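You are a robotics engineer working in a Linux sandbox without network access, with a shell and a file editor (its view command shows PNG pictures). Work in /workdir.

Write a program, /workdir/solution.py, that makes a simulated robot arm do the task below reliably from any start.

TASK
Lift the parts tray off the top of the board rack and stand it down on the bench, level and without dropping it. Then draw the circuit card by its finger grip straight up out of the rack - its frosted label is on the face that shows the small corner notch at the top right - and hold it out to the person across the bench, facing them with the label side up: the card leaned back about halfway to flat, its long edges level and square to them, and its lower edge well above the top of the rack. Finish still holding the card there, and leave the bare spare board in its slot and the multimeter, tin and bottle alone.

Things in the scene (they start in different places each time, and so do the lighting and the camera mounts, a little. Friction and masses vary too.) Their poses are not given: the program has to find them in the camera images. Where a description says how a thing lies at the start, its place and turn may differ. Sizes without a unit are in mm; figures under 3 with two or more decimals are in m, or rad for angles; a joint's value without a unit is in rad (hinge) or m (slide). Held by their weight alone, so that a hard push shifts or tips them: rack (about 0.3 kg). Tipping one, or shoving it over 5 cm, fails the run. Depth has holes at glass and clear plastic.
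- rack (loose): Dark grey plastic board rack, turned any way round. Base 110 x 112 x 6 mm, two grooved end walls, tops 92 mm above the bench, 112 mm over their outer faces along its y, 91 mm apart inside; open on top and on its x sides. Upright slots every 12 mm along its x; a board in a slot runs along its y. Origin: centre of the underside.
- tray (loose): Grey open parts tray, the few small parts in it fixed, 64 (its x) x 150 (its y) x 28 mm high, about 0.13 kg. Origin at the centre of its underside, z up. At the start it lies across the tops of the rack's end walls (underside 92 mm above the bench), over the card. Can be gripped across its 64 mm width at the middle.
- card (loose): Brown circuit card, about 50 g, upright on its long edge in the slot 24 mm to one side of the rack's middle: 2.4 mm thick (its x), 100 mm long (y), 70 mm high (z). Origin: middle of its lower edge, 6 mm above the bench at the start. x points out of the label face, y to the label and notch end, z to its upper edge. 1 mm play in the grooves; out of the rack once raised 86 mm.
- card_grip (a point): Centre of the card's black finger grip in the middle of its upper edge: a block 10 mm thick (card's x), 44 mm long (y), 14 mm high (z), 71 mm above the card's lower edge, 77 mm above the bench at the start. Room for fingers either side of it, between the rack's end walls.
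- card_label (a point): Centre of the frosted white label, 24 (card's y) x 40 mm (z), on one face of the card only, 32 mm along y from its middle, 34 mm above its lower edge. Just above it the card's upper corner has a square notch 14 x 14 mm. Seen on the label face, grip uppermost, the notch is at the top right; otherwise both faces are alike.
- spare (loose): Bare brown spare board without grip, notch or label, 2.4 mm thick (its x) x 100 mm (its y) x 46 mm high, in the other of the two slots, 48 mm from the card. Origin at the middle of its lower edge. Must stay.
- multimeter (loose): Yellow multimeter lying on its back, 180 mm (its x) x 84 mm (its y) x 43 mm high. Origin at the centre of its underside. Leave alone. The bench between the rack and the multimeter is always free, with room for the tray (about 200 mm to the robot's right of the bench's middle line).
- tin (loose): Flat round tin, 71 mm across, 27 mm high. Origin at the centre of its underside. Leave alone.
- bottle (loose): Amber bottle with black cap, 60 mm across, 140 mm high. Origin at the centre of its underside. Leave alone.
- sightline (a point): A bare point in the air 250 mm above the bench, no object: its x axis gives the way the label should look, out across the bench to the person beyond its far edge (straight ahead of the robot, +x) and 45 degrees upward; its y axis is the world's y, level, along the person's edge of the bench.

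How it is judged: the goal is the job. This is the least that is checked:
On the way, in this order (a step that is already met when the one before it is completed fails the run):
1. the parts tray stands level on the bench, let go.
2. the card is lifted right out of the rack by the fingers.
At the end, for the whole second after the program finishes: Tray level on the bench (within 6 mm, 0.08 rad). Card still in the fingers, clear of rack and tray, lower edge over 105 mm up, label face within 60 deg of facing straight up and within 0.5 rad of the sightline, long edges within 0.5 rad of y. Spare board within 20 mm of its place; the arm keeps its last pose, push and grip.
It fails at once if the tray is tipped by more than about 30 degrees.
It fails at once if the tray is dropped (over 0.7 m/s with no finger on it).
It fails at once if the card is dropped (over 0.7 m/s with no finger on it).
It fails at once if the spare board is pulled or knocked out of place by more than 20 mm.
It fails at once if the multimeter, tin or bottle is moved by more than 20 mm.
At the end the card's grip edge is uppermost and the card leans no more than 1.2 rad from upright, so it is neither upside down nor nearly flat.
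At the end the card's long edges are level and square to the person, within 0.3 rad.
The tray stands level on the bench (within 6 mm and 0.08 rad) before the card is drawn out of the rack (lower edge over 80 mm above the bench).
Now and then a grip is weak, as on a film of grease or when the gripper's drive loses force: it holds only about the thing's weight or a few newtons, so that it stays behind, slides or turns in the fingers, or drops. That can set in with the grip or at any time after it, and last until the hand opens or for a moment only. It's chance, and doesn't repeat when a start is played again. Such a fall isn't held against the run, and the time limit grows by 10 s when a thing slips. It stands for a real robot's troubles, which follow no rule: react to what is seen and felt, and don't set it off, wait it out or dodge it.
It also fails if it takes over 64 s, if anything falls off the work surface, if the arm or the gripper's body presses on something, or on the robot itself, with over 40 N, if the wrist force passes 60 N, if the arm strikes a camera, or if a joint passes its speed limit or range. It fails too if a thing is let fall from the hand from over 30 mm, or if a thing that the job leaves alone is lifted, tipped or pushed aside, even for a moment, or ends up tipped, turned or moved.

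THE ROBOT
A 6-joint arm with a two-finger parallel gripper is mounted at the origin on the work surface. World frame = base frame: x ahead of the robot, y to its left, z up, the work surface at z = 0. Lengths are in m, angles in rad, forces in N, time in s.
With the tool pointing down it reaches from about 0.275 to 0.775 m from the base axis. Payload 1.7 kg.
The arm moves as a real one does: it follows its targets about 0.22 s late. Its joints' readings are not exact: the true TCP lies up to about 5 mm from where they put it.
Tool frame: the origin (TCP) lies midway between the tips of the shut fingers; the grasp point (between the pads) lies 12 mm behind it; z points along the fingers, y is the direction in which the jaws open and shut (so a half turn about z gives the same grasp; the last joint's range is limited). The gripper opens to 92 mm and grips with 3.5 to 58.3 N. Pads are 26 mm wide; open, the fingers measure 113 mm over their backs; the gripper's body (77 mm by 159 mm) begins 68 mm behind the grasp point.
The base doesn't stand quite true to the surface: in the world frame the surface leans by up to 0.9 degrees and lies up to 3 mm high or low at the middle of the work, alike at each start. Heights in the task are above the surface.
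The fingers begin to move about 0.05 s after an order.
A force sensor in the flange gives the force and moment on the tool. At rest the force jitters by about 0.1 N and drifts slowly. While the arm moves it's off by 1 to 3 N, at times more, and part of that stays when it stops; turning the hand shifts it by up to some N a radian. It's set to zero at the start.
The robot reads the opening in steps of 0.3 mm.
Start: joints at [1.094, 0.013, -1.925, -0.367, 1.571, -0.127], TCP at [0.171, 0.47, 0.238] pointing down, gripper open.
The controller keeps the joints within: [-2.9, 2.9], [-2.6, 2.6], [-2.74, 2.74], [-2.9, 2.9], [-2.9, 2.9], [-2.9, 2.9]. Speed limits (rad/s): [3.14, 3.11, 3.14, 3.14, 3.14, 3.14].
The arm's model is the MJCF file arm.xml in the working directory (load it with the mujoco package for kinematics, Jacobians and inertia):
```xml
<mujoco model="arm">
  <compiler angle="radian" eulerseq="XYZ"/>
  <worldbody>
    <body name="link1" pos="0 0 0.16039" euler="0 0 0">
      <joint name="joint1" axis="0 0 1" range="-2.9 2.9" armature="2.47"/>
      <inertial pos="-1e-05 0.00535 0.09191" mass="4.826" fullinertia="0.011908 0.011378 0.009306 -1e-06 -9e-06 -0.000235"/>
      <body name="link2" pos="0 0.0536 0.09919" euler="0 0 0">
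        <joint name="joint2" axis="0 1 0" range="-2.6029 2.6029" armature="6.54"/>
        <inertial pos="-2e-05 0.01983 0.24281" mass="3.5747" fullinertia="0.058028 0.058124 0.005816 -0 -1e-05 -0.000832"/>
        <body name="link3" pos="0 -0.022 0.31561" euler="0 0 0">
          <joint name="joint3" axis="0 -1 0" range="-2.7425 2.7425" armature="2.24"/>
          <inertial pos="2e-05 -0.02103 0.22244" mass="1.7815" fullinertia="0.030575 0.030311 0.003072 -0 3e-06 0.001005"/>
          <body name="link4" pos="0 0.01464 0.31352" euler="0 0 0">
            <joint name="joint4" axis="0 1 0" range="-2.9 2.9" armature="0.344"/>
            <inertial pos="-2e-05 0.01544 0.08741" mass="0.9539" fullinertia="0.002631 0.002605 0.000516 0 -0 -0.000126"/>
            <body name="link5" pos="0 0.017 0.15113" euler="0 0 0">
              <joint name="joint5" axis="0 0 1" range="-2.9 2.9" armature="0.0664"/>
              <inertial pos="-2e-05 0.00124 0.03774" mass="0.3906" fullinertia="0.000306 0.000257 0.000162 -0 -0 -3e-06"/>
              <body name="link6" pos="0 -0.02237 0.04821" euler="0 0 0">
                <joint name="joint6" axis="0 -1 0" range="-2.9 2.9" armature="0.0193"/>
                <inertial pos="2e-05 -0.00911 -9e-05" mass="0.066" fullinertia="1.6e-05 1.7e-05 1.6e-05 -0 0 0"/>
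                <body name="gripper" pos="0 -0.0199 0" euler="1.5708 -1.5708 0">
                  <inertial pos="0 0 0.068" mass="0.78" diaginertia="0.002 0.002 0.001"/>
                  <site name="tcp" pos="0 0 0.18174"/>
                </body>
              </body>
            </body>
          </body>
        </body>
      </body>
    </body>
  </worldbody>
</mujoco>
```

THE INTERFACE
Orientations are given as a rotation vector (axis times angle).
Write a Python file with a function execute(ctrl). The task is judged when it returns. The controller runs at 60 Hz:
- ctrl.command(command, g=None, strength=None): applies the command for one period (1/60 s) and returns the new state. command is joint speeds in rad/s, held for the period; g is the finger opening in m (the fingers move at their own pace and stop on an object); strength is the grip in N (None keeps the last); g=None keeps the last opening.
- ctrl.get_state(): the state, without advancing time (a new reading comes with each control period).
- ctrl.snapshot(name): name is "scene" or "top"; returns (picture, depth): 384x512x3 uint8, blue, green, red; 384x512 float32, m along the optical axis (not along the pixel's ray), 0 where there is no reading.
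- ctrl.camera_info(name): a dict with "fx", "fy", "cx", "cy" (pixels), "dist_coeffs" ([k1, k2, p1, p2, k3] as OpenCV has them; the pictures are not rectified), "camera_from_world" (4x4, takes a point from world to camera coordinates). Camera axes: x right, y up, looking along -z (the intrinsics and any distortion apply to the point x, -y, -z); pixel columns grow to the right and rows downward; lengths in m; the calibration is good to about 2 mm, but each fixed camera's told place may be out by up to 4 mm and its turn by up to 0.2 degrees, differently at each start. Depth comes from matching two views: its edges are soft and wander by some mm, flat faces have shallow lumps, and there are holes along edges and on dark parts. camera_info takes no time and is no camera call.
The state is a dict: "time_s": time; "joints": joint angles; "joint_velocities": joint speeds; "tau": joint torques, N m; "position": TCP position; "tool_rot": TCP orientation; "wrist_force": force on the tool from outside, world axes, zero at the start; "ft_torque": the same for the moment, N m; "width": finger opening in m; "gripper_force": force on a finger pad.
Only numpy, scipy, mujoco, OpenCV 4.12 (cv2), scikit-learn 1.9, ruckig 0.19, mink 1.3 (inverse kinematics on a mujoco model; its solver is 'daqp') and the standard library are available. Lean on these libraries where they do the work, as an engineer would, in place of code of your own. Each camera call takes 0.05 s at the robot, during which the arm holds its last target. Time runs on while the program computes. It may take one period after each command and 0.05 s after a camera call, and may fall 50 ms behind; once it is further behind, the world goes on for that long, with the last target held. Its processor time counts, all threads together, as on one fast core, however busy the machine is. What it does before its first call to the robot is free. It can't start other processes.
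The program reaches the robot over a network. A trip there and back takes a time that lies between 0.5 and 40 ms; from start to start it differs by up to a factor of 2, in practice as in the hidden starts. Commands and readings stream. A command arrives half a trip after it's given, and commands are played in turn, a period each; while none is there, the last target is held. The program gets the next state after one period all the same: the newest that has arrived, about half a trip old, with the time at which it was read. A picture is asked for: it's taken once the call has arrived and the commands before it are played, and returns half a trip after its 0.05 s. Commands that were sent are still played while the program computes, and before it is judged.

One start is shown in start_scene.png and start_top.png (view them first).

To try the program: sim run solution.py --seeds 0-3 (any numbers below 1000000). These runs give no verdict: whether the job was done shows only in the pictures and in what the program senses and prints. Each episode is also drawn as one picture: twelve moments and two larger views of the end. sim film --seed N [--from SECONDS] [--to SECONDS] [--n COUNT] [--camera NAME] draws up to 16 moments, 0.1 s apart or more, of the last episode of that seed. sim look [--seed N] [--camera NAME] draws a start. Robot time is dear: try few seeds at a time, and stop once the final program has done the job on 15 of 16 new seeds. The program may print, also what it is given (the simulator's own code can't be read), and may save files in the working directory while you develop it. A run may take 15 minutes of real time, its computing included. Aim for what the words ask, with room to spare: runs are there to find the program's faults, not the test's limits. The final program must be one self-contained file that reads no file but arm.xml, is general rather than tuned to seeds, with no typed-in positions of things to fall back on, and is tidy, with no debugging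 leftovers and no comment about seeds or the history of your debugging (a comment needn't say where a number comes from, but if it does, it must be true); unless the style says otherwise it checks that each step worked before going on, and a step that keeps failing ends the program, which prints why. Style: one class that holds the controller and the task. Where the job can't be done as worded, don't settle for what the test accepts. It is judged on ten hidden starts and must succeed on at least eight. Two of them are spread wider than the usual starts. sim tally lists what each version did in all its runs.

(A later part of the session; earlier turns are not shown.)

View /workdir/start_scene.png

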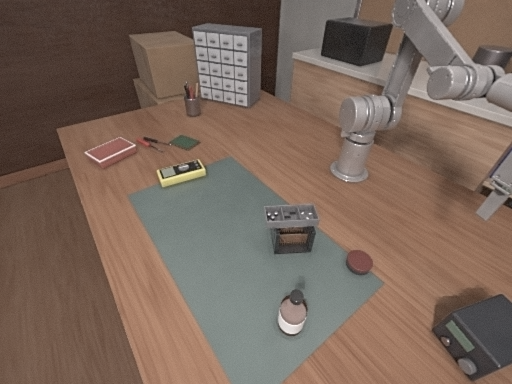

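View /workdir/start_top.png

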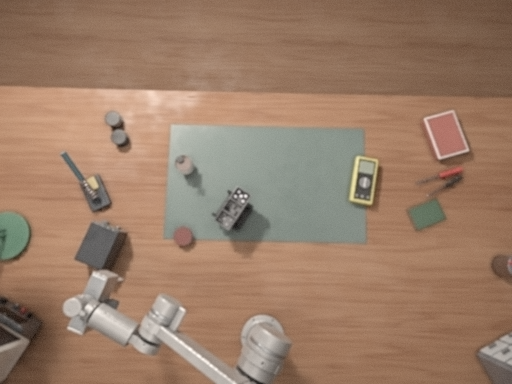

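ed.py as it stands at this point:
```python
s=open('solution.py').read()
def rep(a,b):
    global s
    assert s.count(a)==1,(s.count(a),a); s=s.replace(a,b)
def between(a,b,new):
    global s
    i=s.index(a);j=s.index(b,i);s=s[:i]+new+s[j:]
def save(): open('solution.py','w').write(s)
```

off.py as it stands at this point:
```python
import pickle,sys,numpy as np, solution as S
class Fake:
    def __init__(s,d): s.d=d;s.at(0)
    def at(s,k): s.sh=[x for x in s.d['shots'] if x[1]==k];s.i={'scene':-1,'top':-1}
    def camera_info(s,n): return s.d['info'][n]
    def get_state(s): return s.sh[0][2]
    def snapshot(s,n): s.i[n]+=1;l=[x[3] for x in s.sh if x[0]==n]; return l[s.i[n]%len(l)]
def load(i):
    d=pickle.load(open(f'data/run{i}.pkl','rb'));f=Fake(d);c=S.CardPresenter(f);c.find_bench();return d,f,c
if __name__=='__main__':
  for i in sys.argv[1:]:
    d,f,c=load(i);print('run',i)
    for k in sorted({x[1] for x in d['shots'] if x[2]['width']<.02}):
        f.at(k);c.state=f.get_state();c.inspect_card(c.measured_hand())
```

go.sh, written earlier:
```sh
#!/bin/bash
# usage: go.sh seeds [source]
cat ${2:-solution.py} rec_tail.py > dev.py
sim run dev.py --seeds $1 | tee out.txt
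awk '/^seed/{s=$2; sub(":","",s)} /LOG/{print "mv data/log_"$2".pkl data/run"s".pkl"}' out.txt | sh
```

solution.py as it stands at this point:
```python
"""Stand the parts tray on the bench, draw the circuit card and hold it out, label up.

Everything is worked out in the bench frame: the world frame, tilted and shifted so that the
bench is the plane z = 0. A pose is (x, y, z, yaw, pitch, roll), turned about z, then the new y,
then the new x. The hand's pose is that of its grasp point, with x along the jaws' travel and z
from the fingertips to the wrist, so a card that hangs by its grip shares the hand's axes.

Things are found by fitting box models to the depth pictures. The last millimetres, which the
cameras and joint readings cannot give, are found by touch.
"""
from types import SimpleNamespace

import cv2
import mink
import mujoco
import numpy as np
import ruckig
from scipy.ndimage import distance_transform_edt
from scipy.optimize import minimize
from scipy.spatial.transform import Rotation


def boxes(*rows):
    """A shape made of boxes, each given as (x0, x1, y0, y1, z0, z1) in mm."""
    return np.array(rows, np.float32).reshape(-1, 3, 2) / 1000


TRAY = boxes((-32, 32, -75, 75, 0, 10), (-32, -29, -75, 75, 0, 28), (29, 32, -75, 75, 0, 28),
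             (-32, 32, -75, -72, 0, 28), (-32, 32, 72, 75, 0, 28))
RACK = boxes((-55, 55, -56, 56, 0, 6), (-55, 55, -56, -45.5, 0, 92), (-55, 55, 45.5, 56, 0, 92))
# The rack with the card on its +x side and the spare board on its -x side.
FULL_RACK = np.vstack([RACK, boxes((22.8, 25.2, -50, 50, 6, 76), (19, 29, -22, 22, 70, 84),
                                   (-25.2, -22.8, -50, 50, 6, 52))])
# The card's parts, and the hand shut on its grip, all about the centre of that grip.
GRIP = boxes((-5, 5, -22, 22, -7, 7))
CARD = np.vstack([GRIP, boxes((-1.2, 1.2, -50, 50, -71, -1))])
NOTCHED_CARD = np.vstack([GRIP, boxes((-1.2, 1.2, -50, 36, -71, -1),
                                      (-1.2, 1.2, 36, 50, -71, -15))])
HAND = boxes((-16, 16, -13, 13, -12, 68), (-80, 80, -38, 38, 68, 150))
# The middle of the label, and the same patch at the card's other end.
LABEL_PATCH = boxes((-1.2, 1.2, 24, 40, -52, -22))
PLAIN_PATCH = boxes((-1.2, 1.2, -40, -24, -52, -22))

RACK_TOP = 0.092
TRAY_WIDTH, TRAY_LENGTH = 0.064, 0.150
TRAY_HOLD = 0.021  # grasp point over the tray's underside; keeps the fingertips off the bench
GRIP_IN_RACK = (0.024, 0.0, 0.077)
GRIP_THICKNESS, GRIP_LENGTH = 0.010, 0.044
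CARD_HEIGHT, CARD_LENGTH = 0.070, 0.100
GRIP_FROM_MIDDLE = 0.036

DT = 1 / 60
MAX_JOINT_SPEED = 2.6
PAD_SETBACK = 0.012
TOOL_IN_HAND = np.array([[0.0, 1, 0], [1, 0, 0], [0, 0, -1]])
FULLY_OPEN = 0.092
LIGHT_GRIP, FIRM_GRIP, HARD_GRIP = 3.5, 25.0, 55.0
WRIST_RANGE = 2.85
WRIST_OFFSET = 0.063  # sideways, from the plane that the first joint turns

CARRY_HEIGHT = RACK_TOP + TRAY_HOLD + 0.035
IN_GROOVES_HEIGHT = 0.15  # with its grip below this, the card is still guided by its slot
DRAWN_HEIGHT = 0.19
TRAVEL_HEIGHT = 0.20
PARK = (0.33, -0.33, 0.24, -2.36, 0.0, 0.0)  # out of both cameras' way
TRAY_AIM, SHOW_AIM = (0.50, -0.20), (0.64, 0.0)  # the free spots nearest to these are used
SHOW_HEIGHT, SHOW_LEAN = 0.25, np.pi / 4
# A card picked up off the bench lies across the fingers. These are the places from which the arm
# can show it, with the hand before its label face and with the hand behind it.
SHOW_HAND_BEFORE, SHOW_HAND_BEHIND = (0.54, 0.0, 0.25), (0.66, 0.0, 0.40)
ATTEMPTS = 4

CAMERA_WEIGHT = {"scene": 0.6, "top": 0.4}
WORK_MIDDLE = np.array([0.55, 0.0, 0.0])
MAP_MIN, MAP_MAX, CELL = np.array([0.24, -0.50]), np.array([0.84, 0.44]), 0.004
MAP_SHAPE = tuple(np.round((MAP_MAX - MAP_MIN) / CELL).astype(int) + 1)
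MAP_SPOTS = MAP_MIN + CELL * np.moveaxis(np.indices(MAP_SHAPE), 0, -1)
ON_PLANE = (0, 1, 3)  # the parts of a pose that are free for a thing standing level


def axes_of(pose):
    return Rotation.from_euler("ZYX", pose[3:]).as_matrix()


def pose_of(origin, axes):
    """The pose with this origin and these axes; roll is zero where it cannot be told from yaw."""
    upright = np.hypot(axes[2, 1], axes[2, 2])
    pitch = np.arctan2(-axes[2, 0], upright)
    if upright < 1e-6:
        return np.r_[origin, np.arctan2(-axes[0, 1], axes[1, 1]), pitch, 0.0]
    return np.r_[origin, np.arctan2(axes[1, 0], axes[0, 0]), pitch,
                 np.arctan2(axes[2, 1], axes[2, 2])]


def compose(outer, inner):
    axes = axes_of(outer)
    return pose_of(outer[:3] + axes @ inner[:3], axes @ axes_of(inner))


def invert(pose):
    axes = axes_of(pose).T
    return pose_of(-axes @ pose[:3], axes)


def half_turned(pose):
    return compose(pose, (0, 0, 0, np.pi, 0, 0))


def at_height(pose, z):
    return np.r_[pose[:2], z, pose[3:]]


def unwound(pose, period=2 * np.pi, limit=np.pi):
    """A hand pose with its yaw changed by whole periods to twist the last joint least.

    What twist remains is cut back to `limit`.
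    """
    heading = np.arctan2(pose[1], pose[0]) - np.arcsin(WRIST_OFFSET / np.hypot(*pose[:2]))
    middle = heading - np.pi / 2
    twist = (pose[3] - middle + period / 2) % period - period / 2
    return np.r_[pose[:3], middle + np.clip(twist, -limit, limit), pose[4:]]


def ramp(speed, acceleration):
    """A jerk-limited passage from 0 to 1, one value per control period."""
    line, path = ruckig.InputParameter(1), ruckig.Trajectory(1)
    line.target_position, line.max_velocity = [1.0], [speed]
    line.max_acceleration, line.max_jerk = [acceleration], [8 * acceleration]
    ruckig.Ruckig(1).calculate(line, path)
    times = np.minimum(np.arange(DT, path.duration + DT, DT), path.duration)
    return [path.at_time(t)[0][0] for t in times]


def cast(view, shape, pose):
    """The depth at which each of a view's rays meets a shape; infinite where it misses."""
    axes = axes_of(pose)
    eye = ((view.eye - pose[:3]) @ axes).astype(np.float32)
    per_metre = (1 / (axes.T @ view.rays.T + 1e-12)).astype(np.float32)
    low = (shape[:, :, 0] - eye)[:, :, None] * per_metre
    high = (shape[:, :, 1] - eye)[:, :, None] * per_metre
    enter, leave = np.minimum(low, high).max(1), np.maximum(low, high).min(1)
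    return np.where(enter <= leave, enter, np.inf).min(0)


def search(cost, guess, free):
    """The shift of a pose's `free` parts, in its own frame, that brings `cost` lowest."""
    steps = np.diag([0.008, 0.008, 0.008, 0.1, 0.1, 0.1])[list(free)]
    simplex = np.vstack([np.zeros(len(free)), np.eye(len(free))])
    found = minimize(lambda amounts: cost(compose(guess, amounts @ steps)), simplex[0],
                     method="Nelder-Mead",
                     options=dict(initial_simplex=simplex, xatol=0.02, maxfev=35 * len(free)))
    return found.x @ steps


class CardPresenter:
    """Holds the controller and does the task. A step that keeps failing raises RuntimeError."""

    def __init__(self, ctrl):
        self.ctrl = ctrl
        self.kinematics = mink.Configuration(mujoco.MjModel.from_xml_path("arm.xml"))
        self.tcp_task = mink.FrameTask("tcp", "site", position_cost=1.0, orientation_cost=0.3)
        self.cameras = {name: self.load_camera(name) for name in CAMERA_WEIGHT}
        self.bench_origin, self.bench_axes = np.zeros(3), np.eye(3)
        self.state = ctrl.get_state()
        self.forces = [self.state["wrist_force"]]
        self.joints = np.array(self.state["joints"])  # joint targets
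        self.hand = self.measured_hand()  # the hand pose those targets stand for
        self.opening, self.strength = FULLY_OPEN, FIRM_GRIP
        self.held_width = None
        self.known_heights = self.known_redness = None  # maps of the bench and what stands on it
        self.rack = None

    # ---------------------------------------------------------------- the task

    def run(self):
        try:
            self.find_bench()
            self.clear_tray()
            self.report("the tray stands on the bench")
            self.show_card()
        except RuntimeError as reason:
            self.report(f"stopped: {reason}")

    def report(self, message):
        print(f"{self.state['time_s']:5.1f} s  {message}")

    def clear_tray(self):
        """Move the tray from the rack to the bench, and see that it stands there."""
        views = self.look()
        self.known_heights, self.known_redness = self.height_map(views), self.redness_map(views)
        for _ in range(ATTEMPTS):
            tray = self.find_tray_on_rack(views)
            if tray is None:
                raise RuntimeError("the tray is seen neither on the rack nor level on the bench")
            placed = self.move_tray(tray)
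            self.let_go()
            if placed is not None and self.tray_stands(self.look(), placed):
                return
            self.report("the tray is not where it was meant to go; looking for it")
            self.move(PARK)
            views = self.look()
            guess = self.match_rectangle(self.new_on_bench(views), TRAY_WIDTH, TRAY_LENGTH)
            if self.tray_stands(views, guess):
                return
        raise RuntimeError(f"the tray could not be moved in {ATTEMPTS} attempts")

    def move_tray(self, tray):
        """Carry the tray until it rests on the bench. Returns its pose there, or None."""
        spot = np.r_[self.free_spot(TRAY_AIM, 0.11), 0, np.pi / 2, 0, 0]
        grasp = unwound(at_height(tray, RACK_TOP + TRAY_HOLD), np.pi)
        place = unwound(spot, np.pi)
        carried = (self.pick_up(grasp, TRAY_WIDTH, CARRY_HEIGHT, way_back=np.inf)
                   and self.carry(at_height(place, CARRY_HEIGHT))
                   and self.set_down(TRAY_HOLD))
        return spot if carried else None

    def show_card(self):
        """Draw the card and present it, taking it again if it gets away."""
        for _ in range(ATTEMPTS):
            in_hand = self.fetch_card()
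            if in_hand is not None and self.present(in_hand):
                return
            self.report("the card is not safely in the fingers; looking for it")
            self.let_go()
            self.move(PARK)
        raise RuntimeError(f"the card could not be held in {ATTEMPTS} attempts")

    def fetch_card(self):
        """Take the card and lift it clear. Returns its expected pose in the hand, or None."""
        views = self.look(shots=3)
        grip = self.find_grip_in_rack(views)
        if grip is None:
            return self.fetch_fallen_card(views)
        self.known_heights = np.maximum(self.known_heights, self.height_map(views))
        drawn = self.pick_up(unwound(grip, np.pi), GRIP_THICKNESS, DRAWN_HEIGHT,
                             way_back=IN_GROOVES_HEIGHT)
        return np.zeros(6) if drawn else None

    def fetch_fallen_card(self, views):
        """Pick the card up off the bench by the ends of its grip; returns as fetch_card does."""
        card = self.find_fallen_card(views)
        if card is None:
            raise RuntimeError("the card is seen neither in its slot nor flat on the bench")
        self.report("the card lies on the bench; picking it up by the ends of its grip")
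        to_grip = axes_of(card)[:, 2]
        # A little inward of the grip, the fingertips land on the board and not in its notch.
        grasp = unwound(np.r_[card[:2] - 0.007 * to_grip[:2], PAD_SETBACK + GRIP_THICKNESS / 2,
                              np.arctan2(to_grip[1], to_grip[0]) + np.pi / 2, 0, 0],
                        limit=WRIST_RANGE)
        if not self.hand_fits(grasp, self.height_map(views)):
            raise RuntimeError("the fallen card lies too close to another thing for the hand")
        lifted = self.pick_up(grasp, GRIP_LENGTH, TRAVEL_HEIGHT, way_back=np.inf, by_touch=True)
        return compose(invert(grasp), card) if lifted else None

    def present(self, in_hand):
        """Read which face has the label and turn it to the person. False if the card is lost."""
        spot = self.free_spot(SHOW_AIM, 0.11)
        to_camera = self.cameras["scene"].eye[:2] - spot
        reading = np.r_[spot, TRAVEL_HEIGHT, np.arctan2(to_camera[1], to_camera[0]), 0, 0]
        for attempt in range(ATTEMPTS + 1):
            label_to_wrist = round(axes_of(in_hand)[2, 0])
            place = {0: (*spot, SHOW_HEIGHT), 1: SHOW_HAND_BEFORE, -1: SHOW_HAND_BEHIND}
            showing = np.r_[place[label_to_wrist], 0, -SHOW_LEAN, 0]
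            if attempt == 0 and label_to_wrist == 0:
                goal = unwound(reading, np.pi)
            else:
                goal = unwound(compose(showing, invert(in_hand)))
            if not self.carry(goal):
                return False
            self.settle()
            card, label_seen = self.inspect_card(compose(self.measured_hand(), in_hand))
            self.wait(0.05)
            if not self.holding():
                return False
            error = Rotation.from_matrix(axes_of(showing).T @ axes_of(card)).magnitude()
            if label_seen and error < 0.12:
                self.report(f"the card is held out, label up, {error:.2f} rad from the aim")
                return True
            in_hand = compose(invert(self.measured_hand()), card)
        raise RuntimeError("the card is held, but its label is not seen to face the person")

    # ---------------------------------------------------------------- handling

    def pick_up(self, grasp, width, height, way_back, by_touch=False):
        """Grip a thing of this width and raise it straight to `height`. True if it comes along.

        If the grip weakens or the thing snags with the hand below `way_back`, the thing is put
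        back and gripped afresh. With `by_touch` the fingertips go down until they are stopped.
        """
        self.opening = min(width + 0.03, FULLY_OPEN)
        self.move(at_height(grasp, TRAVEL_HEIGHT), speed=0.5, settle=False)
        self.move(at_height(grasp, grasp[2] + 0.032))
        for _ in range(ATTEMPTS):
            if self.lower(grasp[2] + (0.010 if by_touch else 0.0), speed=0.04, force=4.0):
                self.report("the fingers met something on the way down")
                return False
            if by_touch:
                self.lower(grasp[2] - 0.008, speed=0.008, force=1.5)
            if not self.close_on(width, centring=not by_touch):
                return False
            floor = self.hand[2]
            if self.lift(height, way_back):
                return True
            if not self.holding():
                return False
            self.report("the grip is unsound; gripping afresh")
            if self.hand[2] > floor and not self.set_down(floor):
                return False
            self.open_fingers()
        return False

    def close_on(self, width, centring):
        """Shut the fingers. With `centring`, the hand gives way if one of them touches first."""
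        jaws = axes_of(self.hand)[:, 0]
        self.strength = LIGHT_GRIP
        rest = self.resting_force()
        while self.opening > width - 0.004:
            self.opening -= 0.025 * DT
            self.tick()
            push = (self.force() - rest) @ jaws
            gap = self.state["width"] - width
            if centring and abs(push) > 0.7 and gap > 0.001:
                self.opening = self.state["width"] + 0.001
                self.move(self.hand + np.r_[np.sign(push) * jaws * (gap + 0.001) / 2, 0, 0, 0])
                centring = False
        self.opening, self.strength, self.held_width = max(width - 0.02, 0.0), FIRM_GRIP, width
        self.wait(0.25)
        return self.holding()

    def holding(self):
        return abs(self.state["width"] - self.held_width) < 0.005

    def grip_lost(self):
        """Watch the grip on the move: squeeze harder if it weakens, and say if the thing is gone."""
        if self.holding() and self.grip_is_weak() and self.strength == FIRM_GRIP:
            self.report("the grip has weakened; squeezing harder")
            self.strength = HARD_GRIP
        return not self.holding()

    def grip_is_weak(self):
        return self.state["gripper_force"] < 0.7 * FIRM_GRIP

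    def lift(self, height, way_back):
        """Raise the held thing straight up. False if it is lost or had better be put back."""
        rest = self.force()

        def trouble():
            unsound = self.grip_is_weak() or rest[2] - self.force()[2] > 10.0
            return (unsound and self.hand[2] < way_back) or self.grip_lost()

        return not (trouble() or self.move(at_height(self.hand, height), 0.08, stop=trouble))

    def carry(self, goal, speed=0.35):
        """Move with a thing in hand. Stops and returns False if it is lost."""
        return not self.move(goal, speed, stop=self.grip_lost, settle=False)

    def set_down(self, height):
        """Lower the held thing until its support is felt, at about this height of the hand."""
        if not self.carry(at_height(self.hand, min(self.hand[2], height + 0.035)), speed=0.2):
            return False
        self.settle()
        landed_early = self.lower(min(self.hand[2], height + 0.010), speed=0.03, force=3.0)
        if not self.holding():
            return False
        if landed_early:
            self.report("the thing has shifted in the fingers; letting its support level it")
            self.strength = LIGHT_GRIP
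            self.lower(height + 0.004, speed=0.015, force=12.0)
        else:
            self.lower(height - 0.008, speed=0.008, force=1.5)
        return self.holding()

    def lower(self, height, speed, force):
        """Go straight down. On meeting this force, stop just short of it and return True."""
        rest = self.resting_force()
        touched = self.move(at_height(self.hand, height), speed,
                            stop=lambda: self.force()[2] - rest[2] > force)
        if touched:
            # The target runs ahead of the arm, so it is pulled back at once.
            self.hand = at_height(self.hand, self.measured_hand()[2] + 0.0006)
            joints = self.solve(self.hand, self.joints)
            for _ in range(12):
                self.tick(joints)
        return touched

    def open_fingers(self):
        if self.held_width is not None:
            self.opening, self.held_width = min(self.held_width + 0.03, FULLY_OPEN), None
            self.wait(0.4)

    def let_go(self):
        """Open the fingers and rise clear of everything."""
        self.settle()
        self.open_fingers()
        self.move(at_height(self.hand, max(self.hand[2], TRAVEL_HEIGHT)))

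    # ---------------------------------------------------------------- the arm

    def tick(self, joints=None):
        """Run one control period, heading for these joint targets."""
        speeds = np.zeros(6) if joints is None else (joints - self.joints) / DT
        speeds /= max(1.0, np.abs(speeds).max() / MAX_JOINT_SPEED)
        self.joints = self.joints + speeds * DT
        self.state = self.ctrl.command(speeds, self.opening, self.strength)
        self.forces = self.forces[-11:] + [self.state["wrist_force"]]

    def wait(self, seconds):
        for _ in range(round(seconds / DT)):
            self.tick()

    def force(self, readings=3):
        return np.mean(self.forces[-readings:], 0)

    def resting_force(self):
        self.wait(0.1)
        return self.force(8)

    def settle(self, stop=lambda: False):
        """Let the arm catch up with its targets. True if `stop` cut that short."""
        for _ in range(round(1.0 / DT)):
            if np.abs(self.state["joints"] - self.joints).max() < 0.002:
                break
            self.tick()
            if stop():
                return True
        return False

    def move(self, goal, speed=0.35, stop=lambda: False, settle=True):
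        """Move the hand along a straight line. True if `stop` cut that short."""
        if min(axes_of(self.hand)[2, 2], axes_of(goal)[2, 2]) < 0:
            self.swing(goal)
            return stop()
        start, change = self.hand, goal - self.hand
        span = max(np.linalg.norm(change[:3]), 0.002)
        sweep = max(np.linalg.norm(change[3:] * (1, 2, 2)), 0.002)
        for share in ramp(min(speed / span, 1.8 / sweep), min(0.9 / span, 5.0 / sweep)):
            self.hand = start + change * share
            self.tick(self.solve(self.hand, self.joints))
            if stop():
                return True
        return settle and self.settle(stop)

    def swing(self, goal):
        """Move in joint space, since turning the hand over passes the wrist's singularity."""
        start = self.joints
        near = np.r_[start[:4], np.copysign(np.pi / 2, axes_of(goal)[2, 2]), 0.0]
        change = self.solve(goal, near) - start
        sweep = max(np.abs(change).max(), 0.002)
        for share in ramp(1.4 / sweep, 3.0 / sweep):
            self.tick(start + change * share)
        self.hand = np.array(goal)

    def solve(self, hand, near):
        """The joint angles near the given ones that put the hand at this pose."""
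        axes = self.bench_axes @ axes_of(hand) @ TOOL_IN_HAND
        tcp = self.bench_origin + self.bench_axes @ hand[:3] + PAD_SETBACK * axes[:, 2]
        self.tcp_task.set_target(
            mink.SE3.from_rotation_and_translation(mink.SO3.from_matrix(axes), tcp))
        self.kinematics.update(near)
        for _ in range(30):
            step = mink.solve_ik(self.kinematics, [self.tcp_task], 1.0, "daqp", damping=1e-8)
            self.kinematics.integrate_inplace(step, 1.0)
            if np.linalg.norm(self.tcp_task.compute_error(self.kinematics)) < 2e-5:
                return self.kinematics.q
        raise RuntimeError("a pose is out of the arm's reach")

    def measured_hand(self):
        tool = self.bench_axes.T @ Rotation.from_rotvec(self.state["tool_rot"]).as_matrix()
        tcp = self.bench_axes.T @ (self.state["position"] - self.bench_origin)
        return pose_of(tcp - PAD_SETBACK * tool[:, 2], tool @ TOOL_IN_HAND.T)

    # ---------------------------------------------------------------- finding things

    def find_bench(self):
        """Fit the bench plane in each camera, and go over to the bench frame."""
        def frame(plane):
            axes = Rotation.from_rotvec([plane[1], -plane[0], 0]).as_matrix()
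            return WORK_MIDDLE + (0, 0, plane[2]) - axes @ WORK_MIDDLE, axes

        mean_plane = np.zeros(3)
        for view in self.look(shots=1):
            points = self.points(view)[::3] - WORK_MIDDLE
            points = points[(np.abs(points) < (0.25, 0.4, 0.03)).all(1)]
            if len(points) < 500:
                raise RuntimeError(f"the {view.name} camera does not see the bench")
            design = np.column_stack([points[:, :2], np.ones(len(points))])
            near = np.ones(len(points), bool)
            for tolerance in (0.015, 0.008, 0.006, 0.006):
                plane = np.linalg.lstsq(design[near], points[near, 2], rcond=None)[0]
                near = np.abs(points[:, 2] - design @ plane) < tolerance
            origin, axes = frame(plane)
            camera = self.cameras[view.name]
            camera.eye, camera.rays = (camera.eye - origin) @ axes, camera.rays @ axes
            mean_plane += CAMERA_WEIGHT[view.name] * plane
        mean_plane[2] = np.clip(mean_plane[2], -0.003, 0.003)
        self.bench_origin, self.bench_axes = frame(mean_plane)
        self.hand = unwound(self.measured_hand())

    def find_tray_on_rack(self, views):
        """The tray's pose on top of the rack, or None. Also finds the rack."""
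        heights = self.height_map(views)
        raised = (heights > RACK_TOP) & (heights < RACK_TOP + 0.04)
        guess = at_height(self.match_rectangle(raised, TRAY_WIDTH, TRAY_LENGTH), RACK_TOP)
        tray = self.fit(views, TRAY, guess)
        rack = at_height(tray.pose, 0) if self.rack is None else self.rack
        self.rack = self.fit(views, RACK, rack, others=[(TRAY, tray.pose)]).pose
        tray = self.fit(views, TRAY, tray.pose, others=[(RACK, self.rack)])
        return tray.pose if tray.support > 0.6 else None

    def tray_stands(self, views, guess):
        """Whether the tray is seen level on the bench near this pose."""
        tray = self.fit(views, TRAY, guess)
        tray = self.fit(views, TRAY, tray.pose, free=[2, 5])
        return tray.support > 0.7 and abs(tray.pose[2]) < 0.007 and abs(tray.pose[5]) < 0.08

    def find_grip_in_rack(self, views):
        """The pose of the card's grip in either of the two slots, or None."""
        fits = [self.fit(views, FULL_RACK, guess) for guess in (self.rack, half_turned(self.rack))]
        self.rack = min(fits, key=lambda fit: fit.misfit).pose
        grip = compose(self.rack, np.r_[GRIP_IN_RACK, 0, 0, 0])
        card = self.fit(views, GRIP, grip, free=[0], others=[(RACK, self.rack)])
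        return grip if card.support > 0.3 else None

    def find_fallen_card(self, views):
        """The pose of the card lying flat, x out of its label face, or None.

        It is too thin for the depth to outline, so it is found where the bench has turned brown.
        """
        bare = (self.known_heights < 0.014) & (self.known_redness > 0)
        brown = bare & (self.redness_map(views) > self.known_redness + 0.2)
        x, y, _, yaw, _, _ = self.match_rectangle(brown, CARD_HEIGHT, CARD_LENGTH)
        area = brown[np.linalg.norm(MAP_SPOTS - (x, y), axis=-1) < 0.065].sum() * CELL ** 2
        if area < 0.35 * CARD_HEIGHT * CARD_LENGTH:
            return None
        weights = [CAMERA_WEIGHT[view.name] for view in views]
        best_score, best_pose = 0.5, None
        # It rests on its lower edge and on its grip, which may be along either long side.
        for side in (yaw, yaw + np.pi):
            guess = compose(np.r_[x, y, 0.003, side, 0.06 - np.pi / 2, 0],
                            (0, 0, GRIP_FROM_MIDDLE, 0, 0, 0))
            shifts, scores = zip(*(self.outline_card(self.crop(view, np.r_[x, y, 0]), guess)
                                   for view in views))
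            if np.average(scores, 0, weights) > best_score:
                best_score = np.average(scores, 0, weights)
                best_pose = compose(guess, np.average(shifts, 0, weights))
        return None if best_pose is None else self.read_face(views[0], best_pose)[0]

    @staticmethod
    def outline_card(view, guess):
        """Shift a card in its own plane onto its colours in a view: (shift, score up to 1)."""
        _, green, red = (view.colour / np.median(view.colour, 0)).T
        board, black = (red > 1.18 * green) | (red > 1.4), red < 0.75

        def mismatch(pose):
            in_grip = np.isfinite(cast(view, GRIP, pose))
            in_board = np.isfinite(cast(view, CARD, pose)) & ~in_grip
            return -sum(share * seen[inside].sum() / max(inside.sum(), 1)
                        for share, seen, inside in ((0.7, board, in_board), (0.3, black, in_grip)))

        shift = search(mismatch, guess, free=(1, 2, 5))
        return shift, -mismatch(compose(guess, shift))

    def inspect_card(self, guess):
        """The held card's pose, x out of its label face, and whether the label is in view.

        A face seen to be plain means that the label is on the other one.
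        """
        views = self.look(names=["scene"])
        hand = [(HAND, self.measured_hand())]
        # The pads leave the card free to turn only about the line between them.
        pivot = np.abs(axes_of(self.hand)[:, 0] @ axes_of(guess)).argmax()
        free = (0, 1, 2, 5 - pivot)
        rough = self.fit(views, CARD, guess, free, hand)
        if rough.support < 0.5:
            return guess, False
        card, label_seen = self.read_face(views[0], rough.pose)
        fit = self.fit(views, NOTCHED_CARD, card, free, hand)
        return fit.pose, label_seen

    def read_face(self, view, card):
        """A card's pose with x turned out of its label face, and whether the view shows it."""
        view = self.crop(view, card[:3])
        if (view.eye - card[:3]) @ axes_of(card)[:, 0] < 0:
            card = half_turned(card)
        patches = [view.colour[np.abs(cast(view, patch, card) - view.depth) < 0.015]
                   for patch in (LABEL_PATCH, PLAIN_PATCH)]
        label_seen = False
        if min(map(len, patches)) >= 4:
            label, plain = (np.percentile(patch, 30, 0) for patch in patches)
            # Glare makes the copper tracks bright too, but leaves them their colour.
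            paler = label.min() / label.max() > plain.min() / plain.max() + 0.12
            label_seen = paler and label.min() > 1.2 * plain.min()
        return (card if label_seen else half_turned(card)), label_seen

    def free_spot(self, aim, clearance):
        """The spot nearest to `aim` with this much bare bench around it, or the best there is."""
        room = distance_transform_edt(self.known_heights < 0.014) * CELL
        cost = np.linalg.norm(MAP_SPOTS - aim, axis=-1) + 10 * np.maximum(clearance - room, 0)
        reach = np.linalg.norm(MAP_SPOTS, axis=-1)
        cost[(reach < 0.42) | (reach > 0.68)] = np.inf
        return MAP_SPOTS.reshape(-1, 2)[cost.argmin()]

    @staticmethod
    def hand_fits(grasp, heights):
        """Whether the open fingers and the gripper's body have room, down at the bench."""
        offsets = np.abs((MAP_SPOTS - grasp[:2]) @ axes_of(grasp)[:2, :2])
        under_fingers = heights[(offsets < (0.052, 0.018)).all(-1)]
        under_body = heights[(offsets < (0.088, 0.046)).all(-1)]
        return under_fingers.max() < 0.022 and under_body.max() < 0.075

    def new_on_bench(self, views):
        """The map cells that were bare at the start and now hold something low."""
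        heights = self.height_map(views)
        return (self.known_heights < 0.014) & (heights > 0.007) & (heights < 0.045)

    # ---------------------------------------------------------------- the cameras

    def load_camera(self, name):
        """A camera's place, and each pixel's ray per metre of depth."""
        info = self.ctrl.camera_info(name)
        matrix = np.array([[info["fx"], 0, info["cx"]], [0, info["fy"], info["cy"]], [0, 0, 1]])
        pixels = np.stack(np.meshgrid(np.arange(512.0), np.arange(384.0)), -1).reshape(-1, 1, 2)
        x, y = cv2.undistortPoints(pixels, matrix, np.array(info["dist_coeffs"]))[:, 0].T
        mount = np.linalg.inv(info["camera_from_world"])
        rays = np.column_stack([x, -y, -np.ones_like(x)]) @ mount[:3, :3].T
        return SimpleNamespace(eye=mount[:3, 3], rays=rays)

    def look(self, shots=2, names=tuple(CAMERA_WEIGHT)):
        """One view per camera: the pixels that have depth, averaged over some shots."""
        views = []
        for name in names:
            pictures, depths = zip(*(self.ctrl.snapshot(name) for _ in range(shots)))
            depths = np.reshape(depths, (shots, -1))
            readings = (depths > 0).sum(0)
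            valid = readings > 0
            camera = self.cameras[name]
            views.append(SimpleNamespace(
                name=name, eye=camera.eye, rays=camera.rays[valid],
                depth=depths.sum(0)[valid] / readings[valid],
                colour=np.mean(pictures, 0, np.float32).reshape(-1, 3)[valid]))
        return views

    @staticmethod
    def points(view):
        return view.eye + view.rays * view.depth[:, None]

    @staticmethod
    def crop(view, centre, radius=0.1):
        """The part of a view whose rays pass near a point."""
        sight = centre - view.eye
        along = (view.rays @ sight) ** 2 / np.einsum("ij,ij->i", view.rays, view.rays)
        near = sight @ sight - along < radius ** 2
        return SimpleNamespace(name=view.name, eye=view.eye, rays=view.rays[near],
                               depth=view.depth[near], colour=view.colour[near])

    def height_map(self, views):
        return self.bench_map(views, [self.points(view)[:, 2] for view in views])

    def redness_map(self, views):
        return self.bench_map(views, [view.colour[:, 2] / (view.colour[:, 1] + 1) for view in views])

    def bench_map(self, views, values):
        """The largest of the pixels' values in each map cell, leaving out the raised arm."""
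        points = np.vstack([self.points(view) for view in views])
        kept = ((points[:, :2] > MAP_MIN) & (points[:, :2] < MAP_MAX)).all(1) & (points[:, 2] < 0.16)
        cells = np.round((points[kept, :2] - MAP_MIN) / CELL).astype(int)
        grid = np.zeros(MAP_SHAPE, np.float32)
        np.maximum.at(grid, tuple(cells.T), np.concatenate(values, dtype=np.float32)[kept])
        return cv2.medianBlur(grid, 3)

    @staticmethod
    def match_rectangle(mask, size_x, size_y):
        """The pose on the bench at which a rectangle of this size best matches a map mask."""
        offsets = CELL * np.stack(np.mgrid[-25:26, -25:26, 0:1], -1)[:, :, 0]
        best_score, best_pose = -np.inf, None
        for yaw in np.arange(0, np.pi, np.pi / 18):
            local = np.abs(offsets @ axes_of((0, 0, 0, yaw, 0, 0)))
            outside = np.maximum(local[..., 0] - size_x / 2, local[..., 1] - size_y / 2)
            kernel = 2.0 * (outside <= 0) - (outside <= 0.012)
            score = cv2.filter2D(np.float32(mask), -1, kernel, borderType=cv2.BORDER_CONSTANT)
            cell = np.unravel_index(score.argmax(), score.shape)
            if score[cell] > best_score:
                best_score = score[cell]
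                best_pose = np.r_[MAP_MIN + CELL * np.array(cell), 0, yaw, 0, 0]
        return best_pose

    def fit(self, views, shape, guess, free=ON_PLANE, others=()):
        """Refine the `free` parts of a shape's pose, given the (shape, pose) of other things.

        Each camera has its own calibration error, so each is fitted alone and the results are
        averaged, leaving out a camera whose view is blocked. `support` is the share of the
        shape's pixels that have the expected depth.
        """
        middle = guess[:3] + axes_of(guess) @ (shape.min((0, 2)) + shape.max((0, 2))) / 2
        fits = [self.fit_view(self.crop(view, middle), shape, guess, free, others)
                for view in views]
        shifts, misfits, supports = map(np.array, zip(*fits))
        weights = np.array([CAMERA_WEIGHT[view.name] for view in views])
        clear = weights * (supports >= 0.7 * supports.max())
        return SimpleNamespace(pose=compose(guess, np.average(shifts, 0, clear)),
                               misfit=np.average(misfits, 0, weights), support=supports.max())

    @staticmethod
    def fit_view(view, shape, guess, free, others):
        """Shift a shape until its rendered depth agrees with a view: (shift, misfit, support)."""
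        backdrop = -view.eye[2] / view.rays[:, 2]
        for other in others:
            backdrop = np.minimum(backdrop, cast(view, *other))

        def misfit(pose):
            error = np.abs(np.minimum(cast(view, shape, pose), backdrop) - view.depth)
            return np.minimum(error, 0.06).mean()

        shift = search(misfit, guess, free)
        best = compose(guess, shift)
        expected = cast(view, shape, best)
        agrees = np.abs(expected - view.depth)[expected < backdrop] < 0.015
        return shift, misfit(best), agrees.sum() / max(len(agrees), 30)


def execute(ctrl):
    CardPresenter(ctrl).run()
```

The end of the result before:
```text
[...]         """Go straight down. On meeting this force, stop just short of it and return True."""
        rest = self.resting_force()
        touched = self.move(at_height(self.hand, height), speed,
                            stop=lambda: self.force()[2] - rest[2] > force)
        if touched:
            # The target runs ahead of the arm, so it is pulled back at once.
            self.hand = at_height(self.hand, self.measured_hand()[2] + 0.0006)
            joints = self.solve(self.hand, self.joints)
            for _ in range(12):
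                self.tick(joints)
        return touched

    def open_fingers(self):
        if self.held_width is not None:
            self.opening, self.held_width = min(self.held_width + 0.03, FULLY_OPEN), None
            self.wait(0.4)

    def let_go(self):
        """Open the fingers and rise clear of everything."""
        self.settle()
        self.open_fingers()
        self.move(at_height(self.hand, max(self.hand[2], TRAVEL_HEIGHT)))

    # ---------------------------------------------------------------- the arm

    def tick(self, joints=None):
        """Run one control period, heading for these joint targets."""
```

```bash
cd /workdir; python3 - <<'E'
from ed import *
between('''        for _ in range(ATTEMPTS):
            tray = self.find_tray_on_rack''','''        raise RuntimeError(f"the tray could not''','''        tray = self.find_tray_on_rack(views)
        if tray is None:
            raise RuntimeError("the tray is not seen on the rack")
        for _ in range(ATTEMPTS):
            placed = self.move_tray(tray)
            self.let_go()
            if placed is not None and self.tray_stands(self.look(), placed):
                return
            self.report("the tray is not seen where it was meant to go; looking for it")
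            self.move(PARK)
            views = self.look()
            tray = self.find_tray_on_rack(views)
            if tray is None:
                guess = self.match_rectangle(self.new_on_bench(views), TRAY_WIDTH, TRAY_LENGTH)
                if self.tray_stands(views, guess):
                    return
                raise RuntimeError("the tray is seen neither on the rack nor level on the bench")
''')
between('        self.rack = self.fit(views, RACK, rack','    def tray_stands','''        rack = self.fit(views, RACK, rack, others=[(TRAY, tray.pose)]).pose
        tray = self.fit(views, TRAY, tray.pose, others=[(RACK, rack)])
        if tray.support < 0.65:
            return None
        self.rack = rack
        return tray.pose

''')
between('    def open_fingers','    def let_go','''    def open_fingers(self):
        """Release the last grip, if there is one, and wait until the fingers are clear."""
        if self.held_width is None:
            return
        self.opening, self.strength = min(self.held_width + 0.03, FULLY_OPEN), FIRM_GRIP
        self.held_width = None
        for _ in range(round(2.0 / DT)):
            self.tick()
            if self.state["width"] > self.opening - 0.002:
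                return
        raise RuntimeError("the fingers do not open")

''')
rep('"""Watch the grip on the move: squeeze harder if it weakens, and say if the thing is gone."""','"""Whether the held thing is gone. Squeezes harder if the grip has only weakened."""')
rep('''        return self.bench_map(views, [view.colour[:, 2] / (view.colour[:, 1] + 1) for view in views])''','''        red_over_green = [view.colour[:, 2] / (view.colour[:, 1] + 1) for view in views]
        return self.bench_map(views, red_over_green)''')
rep('''.all(1) & (points[:, 2] < 0.16)
''','''.all(1)
        kept &= points[:, 2] < 0.16
''')
rep('''        """Take the card and lift it clear.''','''        """Take the card and lift it clear.''')
save()
E
cat > off3.py <<'E'
from off import *
fit=S.CardPresenter.fit;last=[None]
def f2(self,*a,**k): last[0]=fit(self,*a,**k);return last[0]
S.CardPresenter.fit=f2
L=lambda:'(%.2f z%.3f)'%(last[0].support,last[0].pose[2])
for i in [1,2,3,4,5,6,7,9,10,12,13,16]:
    d,f,c=load(i);v=c.look();c.known_heights=c.height_map(v)
    spot=np.r_[c.free_spot(S.TRAY_AIM,.11),0,np.pi/2,0,0]
    o=[i,'start: rack',c.find_tray_on_rack(v) is not None,L(),'bench',c.tray_stands(v,spot),L()]
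    f.at(sorted({x[1] for x in d['shots'] if x[0]=='top'})[1]);v=c.look()
    print(*o,'| after: rack',c.find_tray_on_rack(v) is not None,L(),'bench',c.tray_stands(v,spot),L())
E
python3 off3.py
```

```text
1 start: rack True (0.95 z0.092) bench False (0.00 z-0.060) | after: rack False (0.05 z0.092) bench True (0.95 z-0.002)
2 start: rack True (0.94 z0.092) bench False (0.30 z-0.040) | after: rack False (0.00 z0.092) bench True (0.95 z-0.003)
3 start: rack True (0.91 z0.092) bench False (0.30 z-0.048) | after: rack False (0.01 z0.092) bench True (0.91 z-0.003)
4 start: rack True (0.92 z0.092) bench False (0.50 z-0.041) | after: rack False (0.00 z0.092) bench True (0.95 z-0.002)
5 start: rack True (0.93 z0.092) bench False (0.00 z-0.060) | after: rack False (0.00 z0.092) bench True (0.97 z-0.002)
6 start: rack True (0.93 z0.092) bench False (0.30 z-0.040) | after: rack False (0.00 z0.092) bench True (0.94 z-0.002)
7 start: rack True (0.94 z0.092) bench False (0.53 z-0.038) | after: rack False (0.00 z0.092) bench True (0.95 z-0.003)
9 start: rack True (0.92 z0.092) bench False (0.47 z-0.039) | after: rack False (0.00 z0.092) bench True (0.94 z-0.002)
10 start: rack True (0.91 z0.092) bench False (0.60 z-0.039) | after: rack False (0.01 z0.092) bench True (0.93 z-0.003)
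12 start: rack True (0.91 z0.092) bench False (0.70 z-0.037) | after: rack False (0.01 z0.092) bench True (0.96 z-0.002)
13 start: rack True (0.93 z0.092) bench False (0.27 z-0.049) | after: rack False (0.01 z0.092) bench True (0.96 z-0.002)
16 start: rack True (0.92 z0.092) bench False (0.70 z0.085) | after: rack False (0.01 z0.092) bench True (0.93 z-0.001)
```

```bash
cd /workdir; sim tally | tail -3; grep -n -i -e DBG -e seed solution.py; sim run solution.py --seeds 100-115 | tee final.txt
```

```text
version 7, dev.py: 1 runs, on seeds 8; peak wrist force 7 N, highest fall 107 mm, largest shift of a thing to be left alone 2 mm
version 8, dev.py: 2 runs, on seeds 14-15; peak wrist force 5 N, highest fall 99 mm, largest shift of a thing to be left alone 3 mm
The program as it stands hasn't run.
seed 100: ran (29.11 s, 0.2 s of it while the program computed)
  peaks (forces smoothed over 0.04 s; joint_speed as a share of its limit): {'wrist_N': 4.89, 'joint_speed': 0.72}
  printed:
     15.4 s  the tray stands on the bench
     27.8 s  the card is held out, label up, 0.01 rad from the aim
seed 101: ran (29.87 s, 0.24 s of it while the program computed)
  peaks (forces smoothed over 0.04 s; joint_speed as a share of its limit): {'wrist_N': 5.58, 'joint_speed': 0.7}
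  printed:
     15.7 s  the tray stands on the bench
     28.6 s  the card is held out, label up, 0.00 rad from the aim
seed 102: ran (29.57 s, 0.28 s of it while the program computed)
  peaks (forces smoothed over 0.04 s; joint_speed as a share of its limit): {'wrist_N': 5.12, 'joint_speed': 0.5}
  printed:
     15.1 s  the tray stands on the bench
     28.3 s  the card is held out, label up, 0.00 rad from the aim
seed 103: ran (29.17 s, 0.23 s of it while the program computed)
  peaks (forces smoothed over 0.04 s; joint_speed as a share of its limit): {'wrist_N': 5.32, 'joint_speed': 0.5}
  printed:
     15.2 s  the tray stands on the bench
     27.9 s  the card is held out, label up, 0.02 rad from the aim
seed 104: ran (30.6 s, 0.18 s of it while the program computed)
  peaks (forces smoothed over 0.04 s; joint_speed as a share of its limit): {'wrist_N': 5.15, 'joint_speed': 0.59}
  printed:
     16.4 s  the tray stands on the bench
     29.3 s  the card is held out, label up, 0.04 rad from the aim
seed 105: ran (31.61 s, 0.16 s of it while the program computed)
  peaks (forces smoothed over 0.04 s; joint_speed as a share of its limit): {'wrist_N': 3.47, 'joint_speed': 0.51}
  printed:
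      6.1 s  the grip is unsound; gripping afresh
     10.9 s  the grip has weakened; squeezing harder
     16.5 s  the tray stands on the bench
     30.3 s  the card is held out, label up, 0.00 rad from the aim
seed 106: ran (28.89 s, 0.13 s of it while the program computed)
  peaks (forces smoothed over 0.04 s; joint_speed as a share of its limit): {'wrist_N': 4.72, 'joint_speed': 0.79}
  printed:
     15.3 s  the tray stands on the bench
     27.6 s  the card is held out, label up, 0.04 rad from the aim
seed 107: ran (28.97 s, 0.17 s of it while the program computed)
  peaks (forces smoothed over 0.04 s; joint_speed as a share of its limit): {'wrist_N': 5.48, 'joint_speed': 0.61}
  printed:
     15.7 s  the tray stands on the bench
     27.7 s  the card is held out, label up, 0.01 rad from the aim
seed 108: ran (29.59 s, 0.15 s of it while the program computed)
  peaks (forces smoothed over 0.04 s; joint_speed as a share of its limit): {'wrist_N': 4.65, 'joint_speed': 0.49}
  printed:
     15.3 s  the tray stands on the bench
     28.3 s  the card is held out, label up, 0.01 rad from the aim
seed 109: ran (29.53 s, 0.15 s of it while the program computed)
  peaks (forces smoothed over 0.04 s; joint_speed as a share of its limit): {'wrist_N': 5.04, 'joint_speed': 0.49}
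  printed:
     15.4 s  the tray stands on the bench
     28.2 s  the card is held out, label up, 0.00 rad from the aim
seed 110: ran (36.32 s, 0.13 s of it while the program computed)
  peaks (forces smoothed over 0.04 s; joint_speed as a share of its limit): {'wrist_N': 4.76, 'joint_speed': 0.63}
  printed:
      6.7 s  the grip is unsound; gripping afresh
      6.8 s  the grip has weakened; squeezing harder
     21.1 s  the tray stands on the bench
     35.0 s  the card is held out, label up, 0.02 rad from the aim
seed 111: ran (28.68 s, 0.13 s of it while the program computed)
  peaks (forces smoothed over 0.04 s; joint_speed as a share of its limit): {'wrist_N': 4.21, 'joint_speed': 0.64}
  printed:
     15.2 s  the tray stands on the bench
     27.4 s  the card is held out, label up, 0.01 rad from the aim
seed 112: ran (33.02 s, 0.19 s of it while the program computed)
  peaks (forces smoothed over 0.04 s; joint_speed as a share of its limit): {'wrist_N': 4.92, 'joint_speed': 0.78}
  printed:
     16.2 s  the tray stands on the bench
     23.2 s  the grip is unsound; gripping afresh
     31.7 s  the card is held out, label up, 0.04 rad from the aim
seed 113: ran (29.16 s, 0.14 s of it while the program computed)
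  peaks (forces smoothed over 0.04 s; joint_speed as a share of its limit): {'wrist_N': 5.06, 'joint_speed': 0.49}
  printed:
     15.0 s  the tray stands on the bench
     27.9 s  the card is held out, label up, 0.00 rad from the aim
seed 114: ran (31.0 s, 0.16 s of it while the program computed)
  peaks (forces smoothed over 0.04 s; joint_speed as a share of its limit): {'wrist_N': 5.15, 'joint_speed': 0.5}
  printed:
      7.0 s  the grip is unsound; gripping afresh
     17.8 s  the tray stands on the bench
     29.7 s  the card is held out, label up, 0.00 rad from the aim
seed 115: ran (28.82 s, 0.21 s of it while the program computed)
  peaks (forces smoothed over 0.04 s; joint_speed as a share of its limit): {'wrist_N': 5.56, 'joint_speed': 0.52}
  printed:
     15.4 s  the tray stands on the bench
     27.5 s  the card is held out, label up, 0.03 rad from the aim
seed 100 drawn, picture: /workdir/pics/film_47_100.png
seed 101 drawn, picture: /workdir/pics/film_47_101.png
seed 102 drawn, picture: /workdir/pics/film_47_102.png
seed 103 drawn, picture: /workdir/pics/film_47_103.png
seed 104 drawn, picture: /workdir/pics/film_47_104.png
seed 105 drawn, picture: /workdir/pics/film_47_105.png
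seed 106 drawn, picture: /workdir/pics/film_47_106.png
seed 107 drawn, picture: /workdir/pics/film_47_107.png
seed 108 drawn, picture: /workdir/pics/film_47_108.png
seed 109 drawn, picture: /workdir/pics/film_47_109.png
seed 110 drawn, picture: /workdir/pics/film_47_110.png
seed 111 drawn, picture: /workdir/pics/film_47_111.png
seed 112 drawn, picture: /workdir/pics/film_47_112.png
seed 113 drawn, picture: /workdir/pics/film_47_113.png
seed 114 drawn, picture: /workdir/pics/film_47_114.png
seed 115 drawn, picture: /workdir/pics/film_47_115.png
16 run
```

```bash
cd /workdir; python3 - <<'E'
import cv2,numpy as np
T=[]
for s in range(100,116):
    t=cv2.imread(f'pics/film_47_{s}.png')[715:1125,690:1130].copy();cv2.putText(t,str(s),(5,22),0,.7,(255,255,255),2);T.append(t)
cv2.imwrite('a.png',np.vstack([np.hstack(T[k:k+4]) for k in range(0,16,4)]))
E
sim tally; mkdir -p devtools; mv grab.py util.py v*.py pl.py off*.py ed.py tr.py gf.py t.py dev.py inj_*.py rec_tail.py go.sh out.txt b.png devtools/; ls
```

View /workdir/a.png

```text
version 1, grab.py: 6 runs, on seeds 0-5; peak wrist force 0 N, highest fall 0 mm, largest shift of a thing to be left alone 0 mm
version 2, dev.py: 2 runs, on seeds 0-1; peak wrist force 40 N, highest fall 0 mm, largest shift of a thing to be left alone 2 mm
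version 3, dev.py: 4 runs, on seeds 1-4; peak wrist force 6 N, highest fall 0 mm, largest shift of a thing to be left alone 2 mm
version 4, dev.py: 12 runs, on seeds 5-16; peak wrist force 6 N, highest fall 0 mm, largest shift of a thing to be left alone 3 mm
version 5, dev.py: 2 runs, on seeds 14-15; peak wrist force 18 N, highest fall 88 mm, largest shift of a thing to be left alone 2 mm
version 6, dev.py: 2 runs, on seeds 14-15; peak wrist force 8 N, highest fall 100 mm, largest shift of a thing to be left alone 2 mm
version 7, dev.py: 1 runs, on seeds 8; peak wrist force 7 N, highest fall 107 mm, largest shift of a thing to be left alone 2 mm
version 8, dev.py: 2 runs, on seeds 14-15; peak wrist force 5 N, highest fall 99 mm, largest shift of a thing to be left alone 3 mm
version 9, solution.py as it stands: 16 runs, on seeds 100-115; peak wrist force 6 N, highest fall 0 mm, largest shift of a thing to be left alone 3 mm
a.png
arm.xml
data
devtools
final.txt
pics
solution.py
start_scene.png
start_top.png
```

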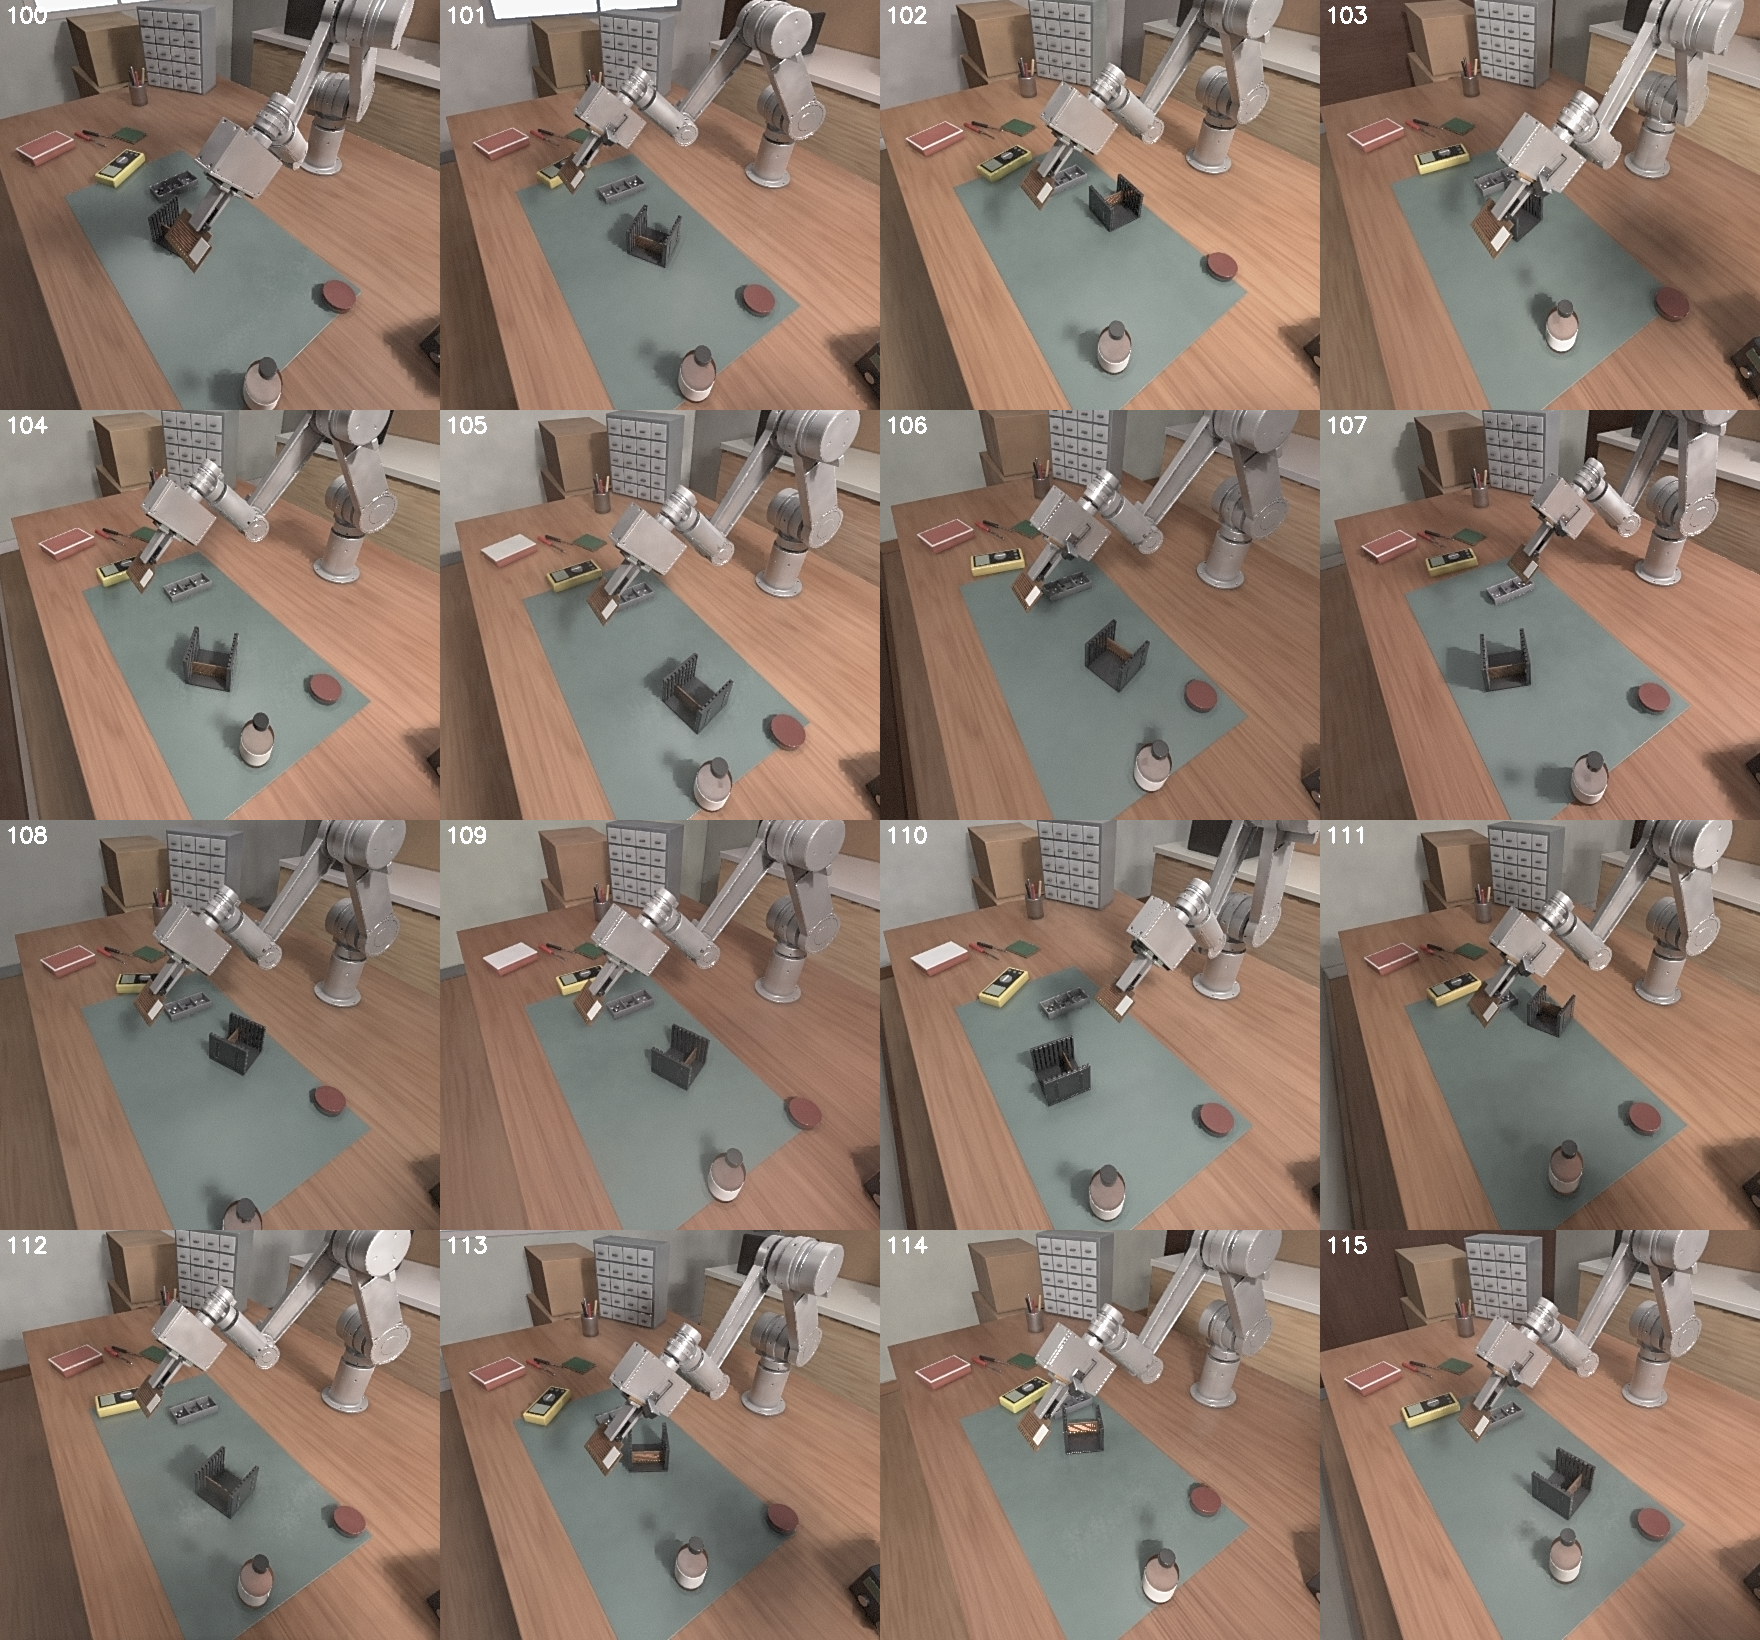

